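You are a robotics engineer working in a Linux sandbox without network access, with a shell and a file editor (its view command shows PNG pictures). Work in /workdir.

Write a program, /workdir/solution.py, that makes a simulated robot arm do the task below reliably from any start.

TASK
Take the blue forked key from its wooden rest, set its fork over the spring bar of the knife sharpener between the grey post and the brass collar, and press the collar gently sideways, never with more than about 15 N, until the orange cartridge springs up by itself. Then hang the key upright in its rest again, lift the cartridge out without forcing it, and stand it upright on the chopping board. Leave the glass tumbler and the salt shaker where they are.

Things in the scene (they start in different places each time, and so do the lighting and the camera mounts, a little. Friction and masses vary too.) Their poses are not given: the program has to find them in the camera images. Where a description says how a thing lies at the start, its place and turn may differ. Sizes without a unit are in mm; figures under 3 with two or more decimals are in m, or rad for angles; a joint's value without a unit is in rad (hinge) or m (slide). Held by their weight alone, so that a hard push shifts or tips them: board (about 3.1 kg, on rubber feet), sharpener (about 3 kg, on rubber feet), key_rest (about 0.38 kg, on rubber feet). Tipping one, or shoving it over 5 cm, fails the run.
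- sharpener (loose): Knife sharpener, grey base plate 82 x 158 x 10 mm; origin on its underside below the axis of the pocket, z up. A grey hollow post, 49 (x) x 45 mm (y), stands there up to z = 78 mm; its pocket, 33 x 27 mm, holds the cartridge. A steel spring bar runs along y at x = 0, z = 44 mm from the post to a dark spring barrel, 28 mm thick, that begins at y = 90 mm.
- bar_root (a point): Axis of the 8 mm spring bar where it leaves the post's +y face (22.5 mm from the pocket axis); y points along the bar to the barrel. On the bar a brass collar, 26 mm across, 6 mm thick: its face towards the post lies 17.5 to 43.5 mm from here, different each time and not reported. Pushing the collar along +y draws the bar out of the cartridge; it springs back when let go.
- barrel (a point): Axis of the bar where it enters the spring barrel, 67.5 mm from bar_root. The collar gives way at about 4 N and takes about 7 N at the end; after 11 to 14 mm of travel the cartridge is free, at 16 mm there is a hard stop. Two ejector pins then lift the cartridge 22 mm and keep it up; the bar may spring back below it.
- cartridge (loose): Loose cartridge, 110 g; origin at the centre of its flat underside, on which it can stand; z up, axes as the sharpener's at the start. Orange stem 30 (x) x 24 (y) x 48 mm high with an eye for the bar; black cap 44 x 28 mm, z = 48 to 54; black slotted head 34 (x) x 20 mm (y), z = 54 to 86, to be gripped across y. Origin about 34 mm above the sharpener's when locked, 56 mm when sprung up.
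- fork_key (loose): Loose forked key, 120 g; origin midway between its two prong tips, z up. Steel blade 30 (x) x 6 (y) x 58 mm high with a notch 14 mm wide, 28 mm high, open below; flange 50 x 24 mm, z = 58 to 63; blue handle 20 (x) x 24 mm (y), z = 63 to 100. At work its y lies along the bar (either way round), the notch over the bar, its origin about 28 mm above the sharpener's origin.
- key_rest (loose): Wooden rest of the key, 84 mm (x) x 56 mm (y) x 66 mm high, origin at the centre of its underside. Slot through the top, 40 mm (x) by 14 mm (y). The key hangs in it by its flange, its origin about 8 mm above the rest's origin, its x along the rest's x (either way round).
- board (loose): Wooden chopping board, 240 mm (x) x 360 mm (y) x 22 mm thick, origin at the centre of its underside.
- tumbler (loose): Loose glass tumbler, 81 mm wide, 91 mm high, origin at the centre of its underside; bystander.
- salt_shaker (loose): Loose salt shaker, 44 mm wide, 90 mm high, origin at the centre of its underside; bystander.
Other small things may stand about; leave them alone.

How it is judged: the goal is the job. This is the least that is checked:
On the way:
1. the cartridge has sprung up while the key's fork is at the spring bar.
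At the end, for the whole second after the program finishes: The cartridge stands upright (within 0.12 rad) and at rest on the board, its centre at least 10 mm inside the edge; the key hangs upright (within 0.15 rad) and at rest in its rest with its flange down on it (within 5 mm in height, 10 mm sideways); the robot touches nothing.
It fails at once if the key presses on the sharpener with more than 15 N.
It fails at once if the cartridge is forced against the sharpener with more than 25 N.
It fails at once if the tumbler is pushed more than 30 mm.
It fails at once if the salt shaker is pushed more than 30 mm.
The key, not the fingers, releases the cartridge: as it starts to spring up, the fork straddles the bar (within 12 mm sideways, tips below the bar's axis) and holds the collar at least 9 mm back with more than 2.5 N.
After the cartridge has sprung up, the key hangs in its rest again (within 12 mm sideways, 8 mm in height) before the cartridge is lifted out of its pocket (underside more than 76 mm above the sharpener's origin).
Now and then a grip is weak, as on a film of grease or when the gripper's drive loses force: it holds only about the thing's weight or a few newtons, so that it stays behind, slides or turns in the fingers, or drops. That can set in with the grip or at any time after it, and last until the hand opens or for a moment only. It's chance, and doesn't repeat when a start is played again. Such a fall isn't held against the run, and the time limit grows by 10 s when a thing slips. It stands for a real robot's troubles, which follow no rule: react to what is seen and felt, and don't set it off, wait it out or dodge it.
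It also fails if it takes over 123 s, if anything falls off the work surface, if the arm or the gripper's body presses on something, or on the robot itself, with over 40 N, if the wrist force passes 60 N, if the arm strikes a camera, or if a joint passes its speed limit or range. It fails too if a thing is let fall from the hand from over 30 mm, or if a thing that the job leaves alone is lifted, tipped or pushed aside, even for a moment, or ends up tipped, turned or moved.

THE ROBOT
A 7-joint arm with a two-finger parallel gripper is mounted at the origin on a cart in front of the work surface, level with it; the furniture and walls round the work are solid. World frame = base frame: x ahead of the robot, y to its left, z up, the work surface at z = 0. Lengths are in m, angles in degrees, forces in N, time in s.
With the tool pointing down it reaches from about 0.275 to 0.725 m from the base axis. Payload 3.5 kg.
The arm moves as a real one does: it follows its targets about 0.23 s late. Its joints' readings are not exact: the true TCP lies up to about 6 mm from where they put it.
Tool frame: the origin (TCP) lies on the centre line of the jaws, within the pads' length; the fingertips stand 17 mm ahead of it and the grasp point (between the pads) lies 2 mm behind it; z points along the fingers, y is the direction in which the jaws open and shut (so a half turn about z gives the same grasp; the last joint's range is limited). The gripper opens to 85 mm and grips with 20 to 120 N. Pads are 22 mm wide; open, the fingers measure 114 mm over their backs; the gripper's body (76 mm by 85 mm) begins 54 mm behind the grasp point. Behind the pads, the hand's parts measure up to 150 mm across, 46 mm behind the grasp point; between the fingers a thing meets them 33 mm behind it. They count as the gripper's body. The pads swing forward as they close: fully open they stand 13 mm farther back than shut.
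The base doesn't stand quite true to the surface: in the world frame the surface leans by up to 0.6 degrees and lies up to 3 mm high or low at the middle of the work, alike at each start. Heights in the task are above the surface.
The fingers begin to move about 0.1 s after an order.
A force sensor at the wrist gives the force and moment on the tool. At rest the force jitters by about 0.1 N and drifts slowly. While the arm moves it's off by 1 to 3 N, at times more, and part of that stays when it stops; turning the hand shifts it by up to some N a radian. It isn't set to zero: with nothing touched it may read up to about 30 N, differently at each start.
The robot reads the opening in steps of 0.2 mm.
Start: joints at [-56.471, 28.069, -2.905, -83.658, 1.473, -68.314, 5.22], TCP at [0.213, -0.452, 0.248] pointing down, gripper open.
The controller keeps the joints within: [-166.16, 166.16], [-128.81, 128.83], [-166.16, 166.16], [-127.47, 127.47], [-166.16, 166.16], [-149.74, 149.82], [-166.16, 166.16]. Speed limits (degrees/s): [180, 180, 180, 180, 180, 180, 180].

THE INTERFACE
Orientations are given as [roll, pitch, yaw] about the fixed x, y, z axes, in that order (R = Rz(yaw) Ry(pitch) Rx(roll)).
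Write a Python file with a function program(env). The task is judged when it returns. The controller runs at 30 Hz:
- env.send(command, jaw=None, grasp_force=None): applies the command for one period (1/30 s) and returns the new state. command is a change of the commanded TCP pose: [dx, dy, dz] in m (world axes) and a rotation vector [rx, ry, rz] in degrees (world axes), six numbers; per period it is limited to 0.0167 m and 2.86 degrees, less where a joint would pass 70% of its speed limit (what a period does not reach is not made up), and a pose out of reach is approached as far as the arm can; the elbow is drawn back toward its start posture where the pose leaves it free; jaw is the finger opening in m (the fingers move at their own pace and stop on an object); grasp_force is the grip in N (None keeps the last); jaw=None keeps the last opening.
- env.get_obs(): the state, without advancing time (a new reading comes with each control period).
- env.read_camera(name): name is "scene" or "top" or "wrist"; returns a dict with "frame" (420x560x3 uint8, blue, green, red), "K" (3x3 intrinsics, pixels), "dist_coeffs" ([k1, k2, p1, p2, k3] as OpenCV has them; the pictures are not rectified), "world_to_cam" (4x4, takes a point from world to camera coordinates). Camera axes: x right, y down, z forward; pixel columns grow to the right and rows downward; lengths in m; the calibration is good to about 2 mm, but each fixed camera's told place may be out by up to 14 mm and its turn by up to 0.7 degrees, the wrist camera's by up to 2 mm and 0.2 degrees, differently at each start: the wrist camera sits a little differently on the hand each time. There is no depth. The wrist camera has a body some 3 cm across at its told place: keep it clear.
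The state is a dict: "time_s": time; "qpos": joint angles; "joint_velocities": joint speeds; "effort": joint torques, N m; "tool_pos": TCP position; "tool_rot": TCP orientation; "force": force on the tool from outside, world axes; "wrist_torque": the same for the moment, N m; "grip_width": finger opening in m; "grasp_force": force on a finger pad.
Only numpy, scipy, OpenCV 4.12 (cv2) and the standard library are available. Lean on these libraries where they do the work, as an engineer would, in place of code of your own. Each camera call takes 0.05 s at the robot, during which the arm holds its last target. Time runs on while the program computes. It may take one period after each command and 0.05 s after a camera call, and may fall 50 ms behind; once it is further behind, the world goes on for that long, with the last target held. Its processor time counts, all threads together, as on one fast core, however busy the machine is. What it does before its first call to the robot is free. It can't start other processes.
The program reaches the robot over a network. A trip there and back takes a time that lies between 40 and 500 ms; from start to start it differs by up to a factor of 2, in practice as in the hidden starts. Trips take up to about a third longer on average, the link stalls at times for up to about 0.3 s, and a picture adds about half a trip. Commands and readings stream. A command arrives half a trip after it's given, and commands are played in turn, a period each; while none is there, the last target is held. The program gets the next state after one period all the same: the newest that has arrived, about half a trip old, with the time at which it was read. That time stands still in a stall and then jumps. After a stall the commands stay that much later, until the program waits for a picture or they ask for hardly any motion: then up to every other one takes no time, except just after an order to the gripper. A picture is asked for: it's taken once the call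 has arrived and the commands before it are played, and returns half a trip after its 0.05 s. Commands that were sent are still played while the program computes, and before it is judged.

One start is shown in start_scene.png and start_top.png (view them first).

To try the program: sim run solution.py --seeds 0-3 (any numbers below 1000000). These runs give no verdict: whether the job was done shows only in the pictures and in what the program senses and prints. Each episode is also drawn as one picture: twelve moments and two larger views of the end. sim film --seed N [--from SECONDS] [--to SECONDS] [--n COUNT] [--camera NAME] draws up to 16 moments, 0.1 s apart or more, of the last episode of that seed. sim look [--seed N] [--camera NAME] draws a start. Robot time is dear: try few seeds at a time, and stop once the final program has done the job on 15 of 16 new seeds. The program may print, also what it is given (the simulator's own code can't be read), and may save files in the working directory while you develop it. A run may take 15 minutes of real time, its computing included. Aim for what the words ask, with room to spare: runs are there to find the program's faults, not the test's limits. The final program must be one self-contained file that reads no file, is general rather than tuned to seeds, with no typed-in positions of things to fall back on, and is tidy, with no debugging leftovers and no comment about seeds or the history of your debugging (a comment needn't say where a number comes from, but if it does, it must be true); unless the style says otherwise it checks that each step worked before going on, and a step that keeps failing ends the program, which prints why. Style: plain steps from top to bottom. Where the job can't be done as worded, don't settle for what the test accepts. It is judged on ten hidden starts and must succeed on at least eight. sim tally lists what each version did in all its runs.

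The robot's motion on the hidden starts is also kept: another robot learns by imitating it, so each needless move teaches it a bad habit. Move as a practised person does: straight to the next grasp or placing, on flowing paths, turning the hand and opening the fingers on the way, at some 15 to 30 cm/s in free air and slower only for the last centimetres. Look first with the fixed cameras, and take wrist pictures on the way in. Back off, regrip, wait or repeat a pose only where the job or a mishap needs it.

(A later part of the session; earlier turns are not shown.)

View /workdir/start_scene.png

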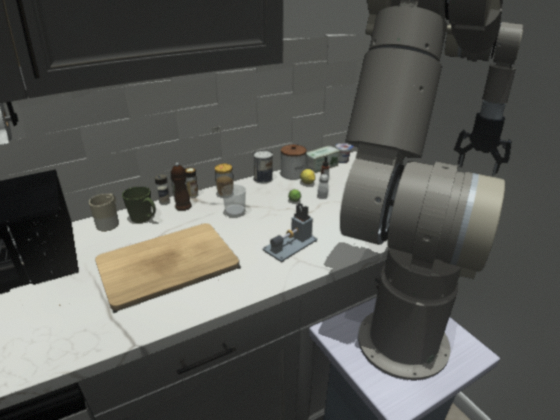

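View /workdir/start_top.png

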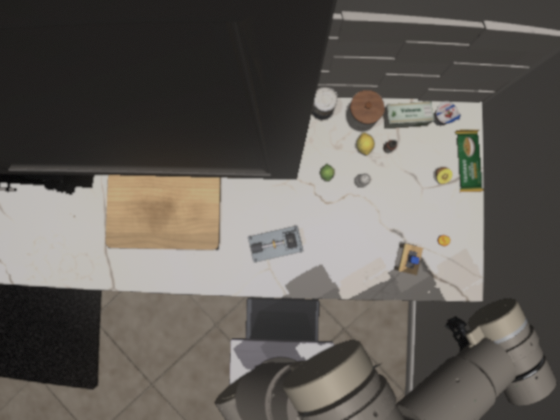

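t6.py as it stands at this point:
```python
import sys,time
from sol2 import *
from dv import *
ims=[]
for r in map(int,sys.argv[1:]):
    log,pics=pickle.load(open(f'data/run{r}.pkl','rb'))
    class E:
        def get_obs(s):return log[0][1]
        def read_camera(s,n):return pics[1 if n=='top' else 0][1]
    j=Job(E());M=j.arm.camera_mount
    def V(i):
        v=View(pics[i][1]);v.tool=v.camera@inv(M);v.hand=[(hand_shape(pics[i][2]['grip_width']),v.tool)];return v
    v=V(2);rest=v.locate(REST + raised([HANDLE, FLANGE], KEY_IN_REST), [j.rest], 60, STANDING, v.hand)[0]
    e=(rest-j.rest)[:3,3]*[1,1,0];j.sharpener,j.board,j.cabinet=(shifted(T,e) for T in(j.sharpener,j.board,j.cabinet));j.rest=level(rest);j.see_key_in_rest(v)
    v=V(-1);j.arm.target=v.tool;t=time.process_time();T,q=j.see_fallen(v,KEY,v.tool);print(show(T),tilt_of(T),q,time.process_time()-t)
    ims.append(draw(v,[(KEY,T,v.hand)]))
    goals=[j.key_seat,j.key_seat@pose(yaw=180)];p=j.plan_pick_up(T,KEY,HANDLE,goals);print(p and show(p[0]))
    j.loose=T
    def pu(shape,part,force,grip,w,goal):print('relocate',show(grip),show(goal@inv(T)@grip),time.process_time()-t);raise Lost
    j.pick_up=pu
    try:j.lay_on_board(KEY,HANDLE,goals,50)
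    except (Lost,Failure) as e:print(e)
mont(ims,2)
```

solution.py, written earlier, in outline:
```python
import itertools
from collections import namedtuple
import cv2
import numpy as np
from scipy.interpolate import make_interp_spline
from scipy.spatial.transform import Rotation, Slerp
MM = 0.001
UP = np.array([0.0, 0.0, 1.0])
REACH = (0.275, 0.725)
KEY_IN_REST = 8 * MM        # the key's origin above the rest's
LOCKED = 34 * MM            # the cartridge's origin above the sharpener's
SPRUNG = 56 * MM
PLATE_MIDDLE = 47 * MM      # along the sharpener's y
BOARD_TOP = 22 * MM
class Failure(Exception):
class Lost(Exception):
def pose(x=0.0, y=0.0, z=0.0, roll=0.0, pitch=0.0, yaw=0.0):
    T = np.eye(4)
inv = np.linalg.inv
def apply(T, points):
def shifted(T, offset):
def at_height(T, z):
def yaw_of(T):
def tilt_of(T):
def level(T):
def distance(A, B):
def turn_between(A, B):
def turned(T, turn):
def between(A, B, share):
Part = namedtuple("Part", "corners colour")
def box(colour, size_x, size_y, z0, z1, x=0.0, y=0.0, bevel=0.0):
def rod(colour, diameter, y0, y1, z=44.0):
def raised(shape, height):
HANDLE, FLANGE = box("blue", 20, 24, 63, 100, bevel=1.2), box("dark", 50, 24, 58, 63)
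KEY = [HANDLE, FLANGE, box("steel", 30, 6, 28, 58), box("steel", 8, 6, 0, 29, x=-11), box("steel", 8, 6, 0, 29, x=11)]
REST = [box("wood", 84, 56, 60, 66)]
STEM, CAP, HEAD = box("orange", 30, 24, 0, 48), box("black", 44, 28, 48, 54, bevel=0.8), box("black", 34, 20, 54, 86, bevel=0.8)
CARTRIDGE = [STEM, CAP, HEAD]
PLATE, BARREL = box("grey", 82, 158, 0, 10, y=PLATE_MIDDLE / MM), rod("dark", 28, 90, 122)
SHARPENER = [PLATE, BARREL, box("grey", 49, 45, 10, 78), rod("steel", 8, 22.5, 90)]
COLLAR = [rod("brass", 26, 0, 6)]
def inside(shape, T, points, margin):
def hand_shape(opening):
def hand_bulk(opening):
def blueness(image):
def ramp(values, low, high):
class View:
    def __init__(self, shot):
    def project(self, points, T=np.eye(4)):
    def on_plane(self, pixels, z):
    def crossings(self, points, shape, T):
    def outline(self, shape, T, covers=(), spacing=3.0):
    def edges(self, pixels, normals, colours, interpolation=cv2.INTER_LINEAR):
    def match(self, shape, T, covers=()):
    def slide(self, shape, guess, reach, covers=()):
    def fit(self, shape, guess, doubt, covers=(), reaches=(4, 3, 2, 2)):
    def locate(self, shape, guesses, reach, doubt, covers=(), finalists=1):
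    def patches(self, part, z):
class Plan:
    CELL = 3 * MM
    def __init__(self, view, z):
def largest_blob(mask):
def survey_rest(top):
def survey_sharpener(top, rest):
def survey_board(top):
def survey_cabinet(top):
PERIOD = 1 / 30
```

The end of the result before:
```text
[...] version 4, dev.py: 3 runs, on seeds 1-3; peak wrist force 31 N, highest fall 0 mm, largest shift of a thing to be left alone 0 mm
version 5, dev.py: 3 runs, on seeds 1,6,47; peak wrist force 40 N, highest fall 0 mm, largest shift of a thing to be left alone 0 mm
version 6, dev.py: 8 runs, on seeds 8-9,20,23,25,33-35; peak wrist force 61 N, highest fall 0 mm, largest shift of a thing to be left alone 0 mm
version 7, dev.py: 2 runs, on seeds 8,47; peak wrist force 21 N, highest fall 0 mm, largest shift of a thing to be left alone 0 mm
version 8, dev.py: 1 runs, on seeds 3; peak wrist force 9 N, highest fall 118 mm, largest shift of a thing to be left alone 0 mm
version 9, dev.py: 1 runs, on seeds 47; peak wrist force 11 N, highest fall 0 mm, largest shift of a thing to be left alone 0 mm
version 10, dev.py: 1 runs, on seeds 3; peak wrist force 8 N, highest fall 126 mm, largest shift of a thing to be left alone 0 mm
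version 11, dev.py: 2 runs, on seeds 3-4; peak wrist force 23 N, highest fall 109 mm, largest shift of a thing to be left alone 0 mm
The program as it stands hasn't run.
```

```bash
cd /workdir && cat dv.py an.py && cat > t6.py <<'E'
from solution import *
from dv import *
log,pics=pickle.load(open('data/run21.pkl','rb'))
class E:
    def get_obs(s):return log[0][1]
    def read_camera(s,n):return pics[1 if n=='top' else 0][1]
j=Job(E());M=j.arm.camera_mount
def V(i):
    v=View(pics[i][1]);v.tool=v.camera@inv(M);v.hand=[(hand_shape(pics[i][2]['grip_width']),v.tool)];return v
v=V(2);rest=v.locate(REST + raised([HANDLE, FLANGE], KEY_IN_REST), [j.rest], 60, STANDING, v.hand)[0];j.rest=level(rest)
print(show(j.rest))
ims=[]
for i in range(2,len(pics)):
    v=V(i)
    if distance(v.tool,j.rest)<.08:
        a=v.locate(REST,[j.rest],12,(4,4,2,.2,.2,1),v.hand);b=v.fit(REST,j.rest,(2,2,1,.2,.2,1),v.hand,(8,6,4,2))
        print(i,pics[i][2]['time_s'],show(v.tool),show(inv(j.rest)@a[0]),round(a[1],2),show(inv(j.rest)@b[0]),round(b[1],2))
        ims.append(draw(v,[(REST,j.rest,v.hand)]))
mont(ims[:9],3)
E
python3 t6.py
```

View /workdir/m.png

```text
import pickle,cv2,numpy as np
np.set_printoptions(precision=2,suppress=True,linewidth=200)
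from scipy.spatial.transform import Rotation
def show(T): return np.r_[T[:3,3]*1000,Rotation.from_matrix(T[:3,:3]).as_euler('xyz',degrees=True)]
def draw(v,items,S=4,size=230,centre=None):
    pts=[v.project(v.outline(sh,T,cov)[0],T)[0] for sh,T,cov in items]
    c=np.vstack(pts).mean(0) if centre is None else np.array(centre)
    x,y=np.clip((c-size/2).astype(int),0,[560-size,420-size])
    f=v.frame[y:y+size,x:x+size];f=cv2.resize((255*(f/255.)**.6).astype('u1'),None,fx=S,fy=S,interpolation=cv2.INTER_CUBIC)
    for p,col in zip(pts,[(0,0,255),(0,255,0),(255,0,255),(0,255,255)]):
        for q in p: cv2.circle(f,tuple(((q-[x,y]+.5)*S-.5).round().astype(int).tolist()),1,col,-1)
    return f
def mont(ims,n,name='m.png'):
    ims=list(ims)
    while len(ims)%n: ims.append(ims[0]*0)
    cv2.imwrite(name,np.vstack([np.hstack(ims[i:i+n]) for i in range(0,len(ims),n)]))
import sys
from part_vision import *
from dv import *
def housing(q):
    R=np.eye(3);Rs=[R]
    for i,a in enumerate(q*[1,1,1,-1,1,-1,1]):
        R=R@(pose(yaw=a) if i%2==0 else pose(pitch=a))[:3,:3];Rs.append(R)
    W=.3447*Rs[0][:,2]+.1194*Rs[1][:,1]+.4167*Rs[2][:,2]-.0993*Rs[3][:,1]+.3311*Rs[4][:,2]-.0761*Rs[5][:,1]
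    return W,Rs[5][:,1]
def gap(q):
    W,a=housing(q);P=W+np.linspace(-.03,.135,8)[:,None]*a
    return np.linalg.norm(np.maximum([.595,-.02,.5]-P,0),axis=1).min()-.043
if __name__=='__main__':
  for k in sys.argv[1:]:
    log,pics=pickle.load(open(f'data/run{k}.pkl','rb'))
    g=[gap(o['qpos']) for c,o,j in log];i=np.argmin(g);print('run',k,'cabinet gap',round(g[i]*1000),'at',log[i][1]['time_s'],log[i][1]['qpos'])
    F=np.array([o['force'] for c,o,j in log]);d=np.linalg.norm(F-np.roll(F,15,0),axis=1)[15:];i=d.argmax()+15
    for c,o,j in log[i-20:i+12:2]:print('  ',round(o['time_s'],2),round((c[2]+.248)*1000,1),o['tool_pos']*1000,o['force']-F[i-25],round(o['grip_width']*1000,1),j)
[ 543.27 -424.28    1.3     0.      0.      0.59]
2 4.0917 [ 540.09 -421.09  169.32  179.89    0.1   -89.09] [ 0.1  -0.47  2.46 -0.03 -0.01 -0.06] 0.79 [ 0.16 -0.34  1.73 -0.03 -0.02 -0.07] 0.8
7 44.0167 [ 541.44 -409.42  205.81  179.61  -49.7   -88.78] [-0.01  1.29 -0.1  -0.    0.    0.09] 0.75 [-0.    1.28 -0.1  -0.01  0.    0.12] 0.75
8 45.4583 [ 543.01 -406.1   184.79 -179.96  -48.69  -89.52] [ 7.4   1.75 -0.16  0.   -0.    0.05] 0.35 [ 0.    0.08 -0.01 -0.   -0.   -0.09] 0.26
9 57.3083 [ 543.66 -408.78  172.78 -179.95   -0.02  -89.36] [ 1.49 -0.81  2.44 -0.04 -0.02 -0.15] 0.9 [ 1.49 -0.7   1.78 -0.03 -0.02 -0.09] 0.9
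10 59.2167 [ 542.83 -389.62  240.07  179.98    0.04  -89.53] [ 1.83 -1.18  2.24  0.   -0.01 -0.28] 0.88 [ 1.81 -1.07  1.39  0.01  0.   -0.27] 0.88
11 62.0167 [ 548.19 -423.78  162.52 -177.33    0.46  -90.85] [ 1.29 -0.5   2.74 -0.05  0.   -0.32] 0.75 [ 1.3  -0.37  2.12 -0.05  0.   -0.34] 0.75
12 68.3167 [ 545.79 -422.53  213.14 -179.54  -19.81  -89.59] [ 5.07 -0.9   2.41 -0.01 -0.01  0.14] 0.7 [ 4.78 -0.89  0.6   0.    0.05  0.23] 0.69
13 69.875 [ 542.63 -429.78  176.7   179.96  -19.97  -89.51] [ 5.07 -0.66  3.44 -0.   -0.01 -0.26] 0.77 [ 4.85 -0.57  1.5  -0.    0.04 -0.28] 0.77
14 88.6 [ 542.79 -410.79  171.39  179.99   -0.64  -89.56] [ 4.44  6.44  2.85  0.01 -0.02  0.21] 0.4 [ 4.12 -3.3   1.46  0.05  0.03 -0.57] 0.3
15 90.4583 [ 542.56 -389.99  240.08  179.96   -0.    -89.51] [ 4.88 12.1   2.48 -0.   -0.01  0.11] 0.55 [ 4.72 -5.09  0.69  0.06  0.04 -0.17] 0.29
17 96.5167 [ 533.09 -406.47  238.61  179.95    0.15  -59.97] [ 4.88 11.32  1.89  0.01  0.01  0.08] 0.46 [ 4.67 -2.06  0.63  0.03  0.06 -0.14] 0.39
```

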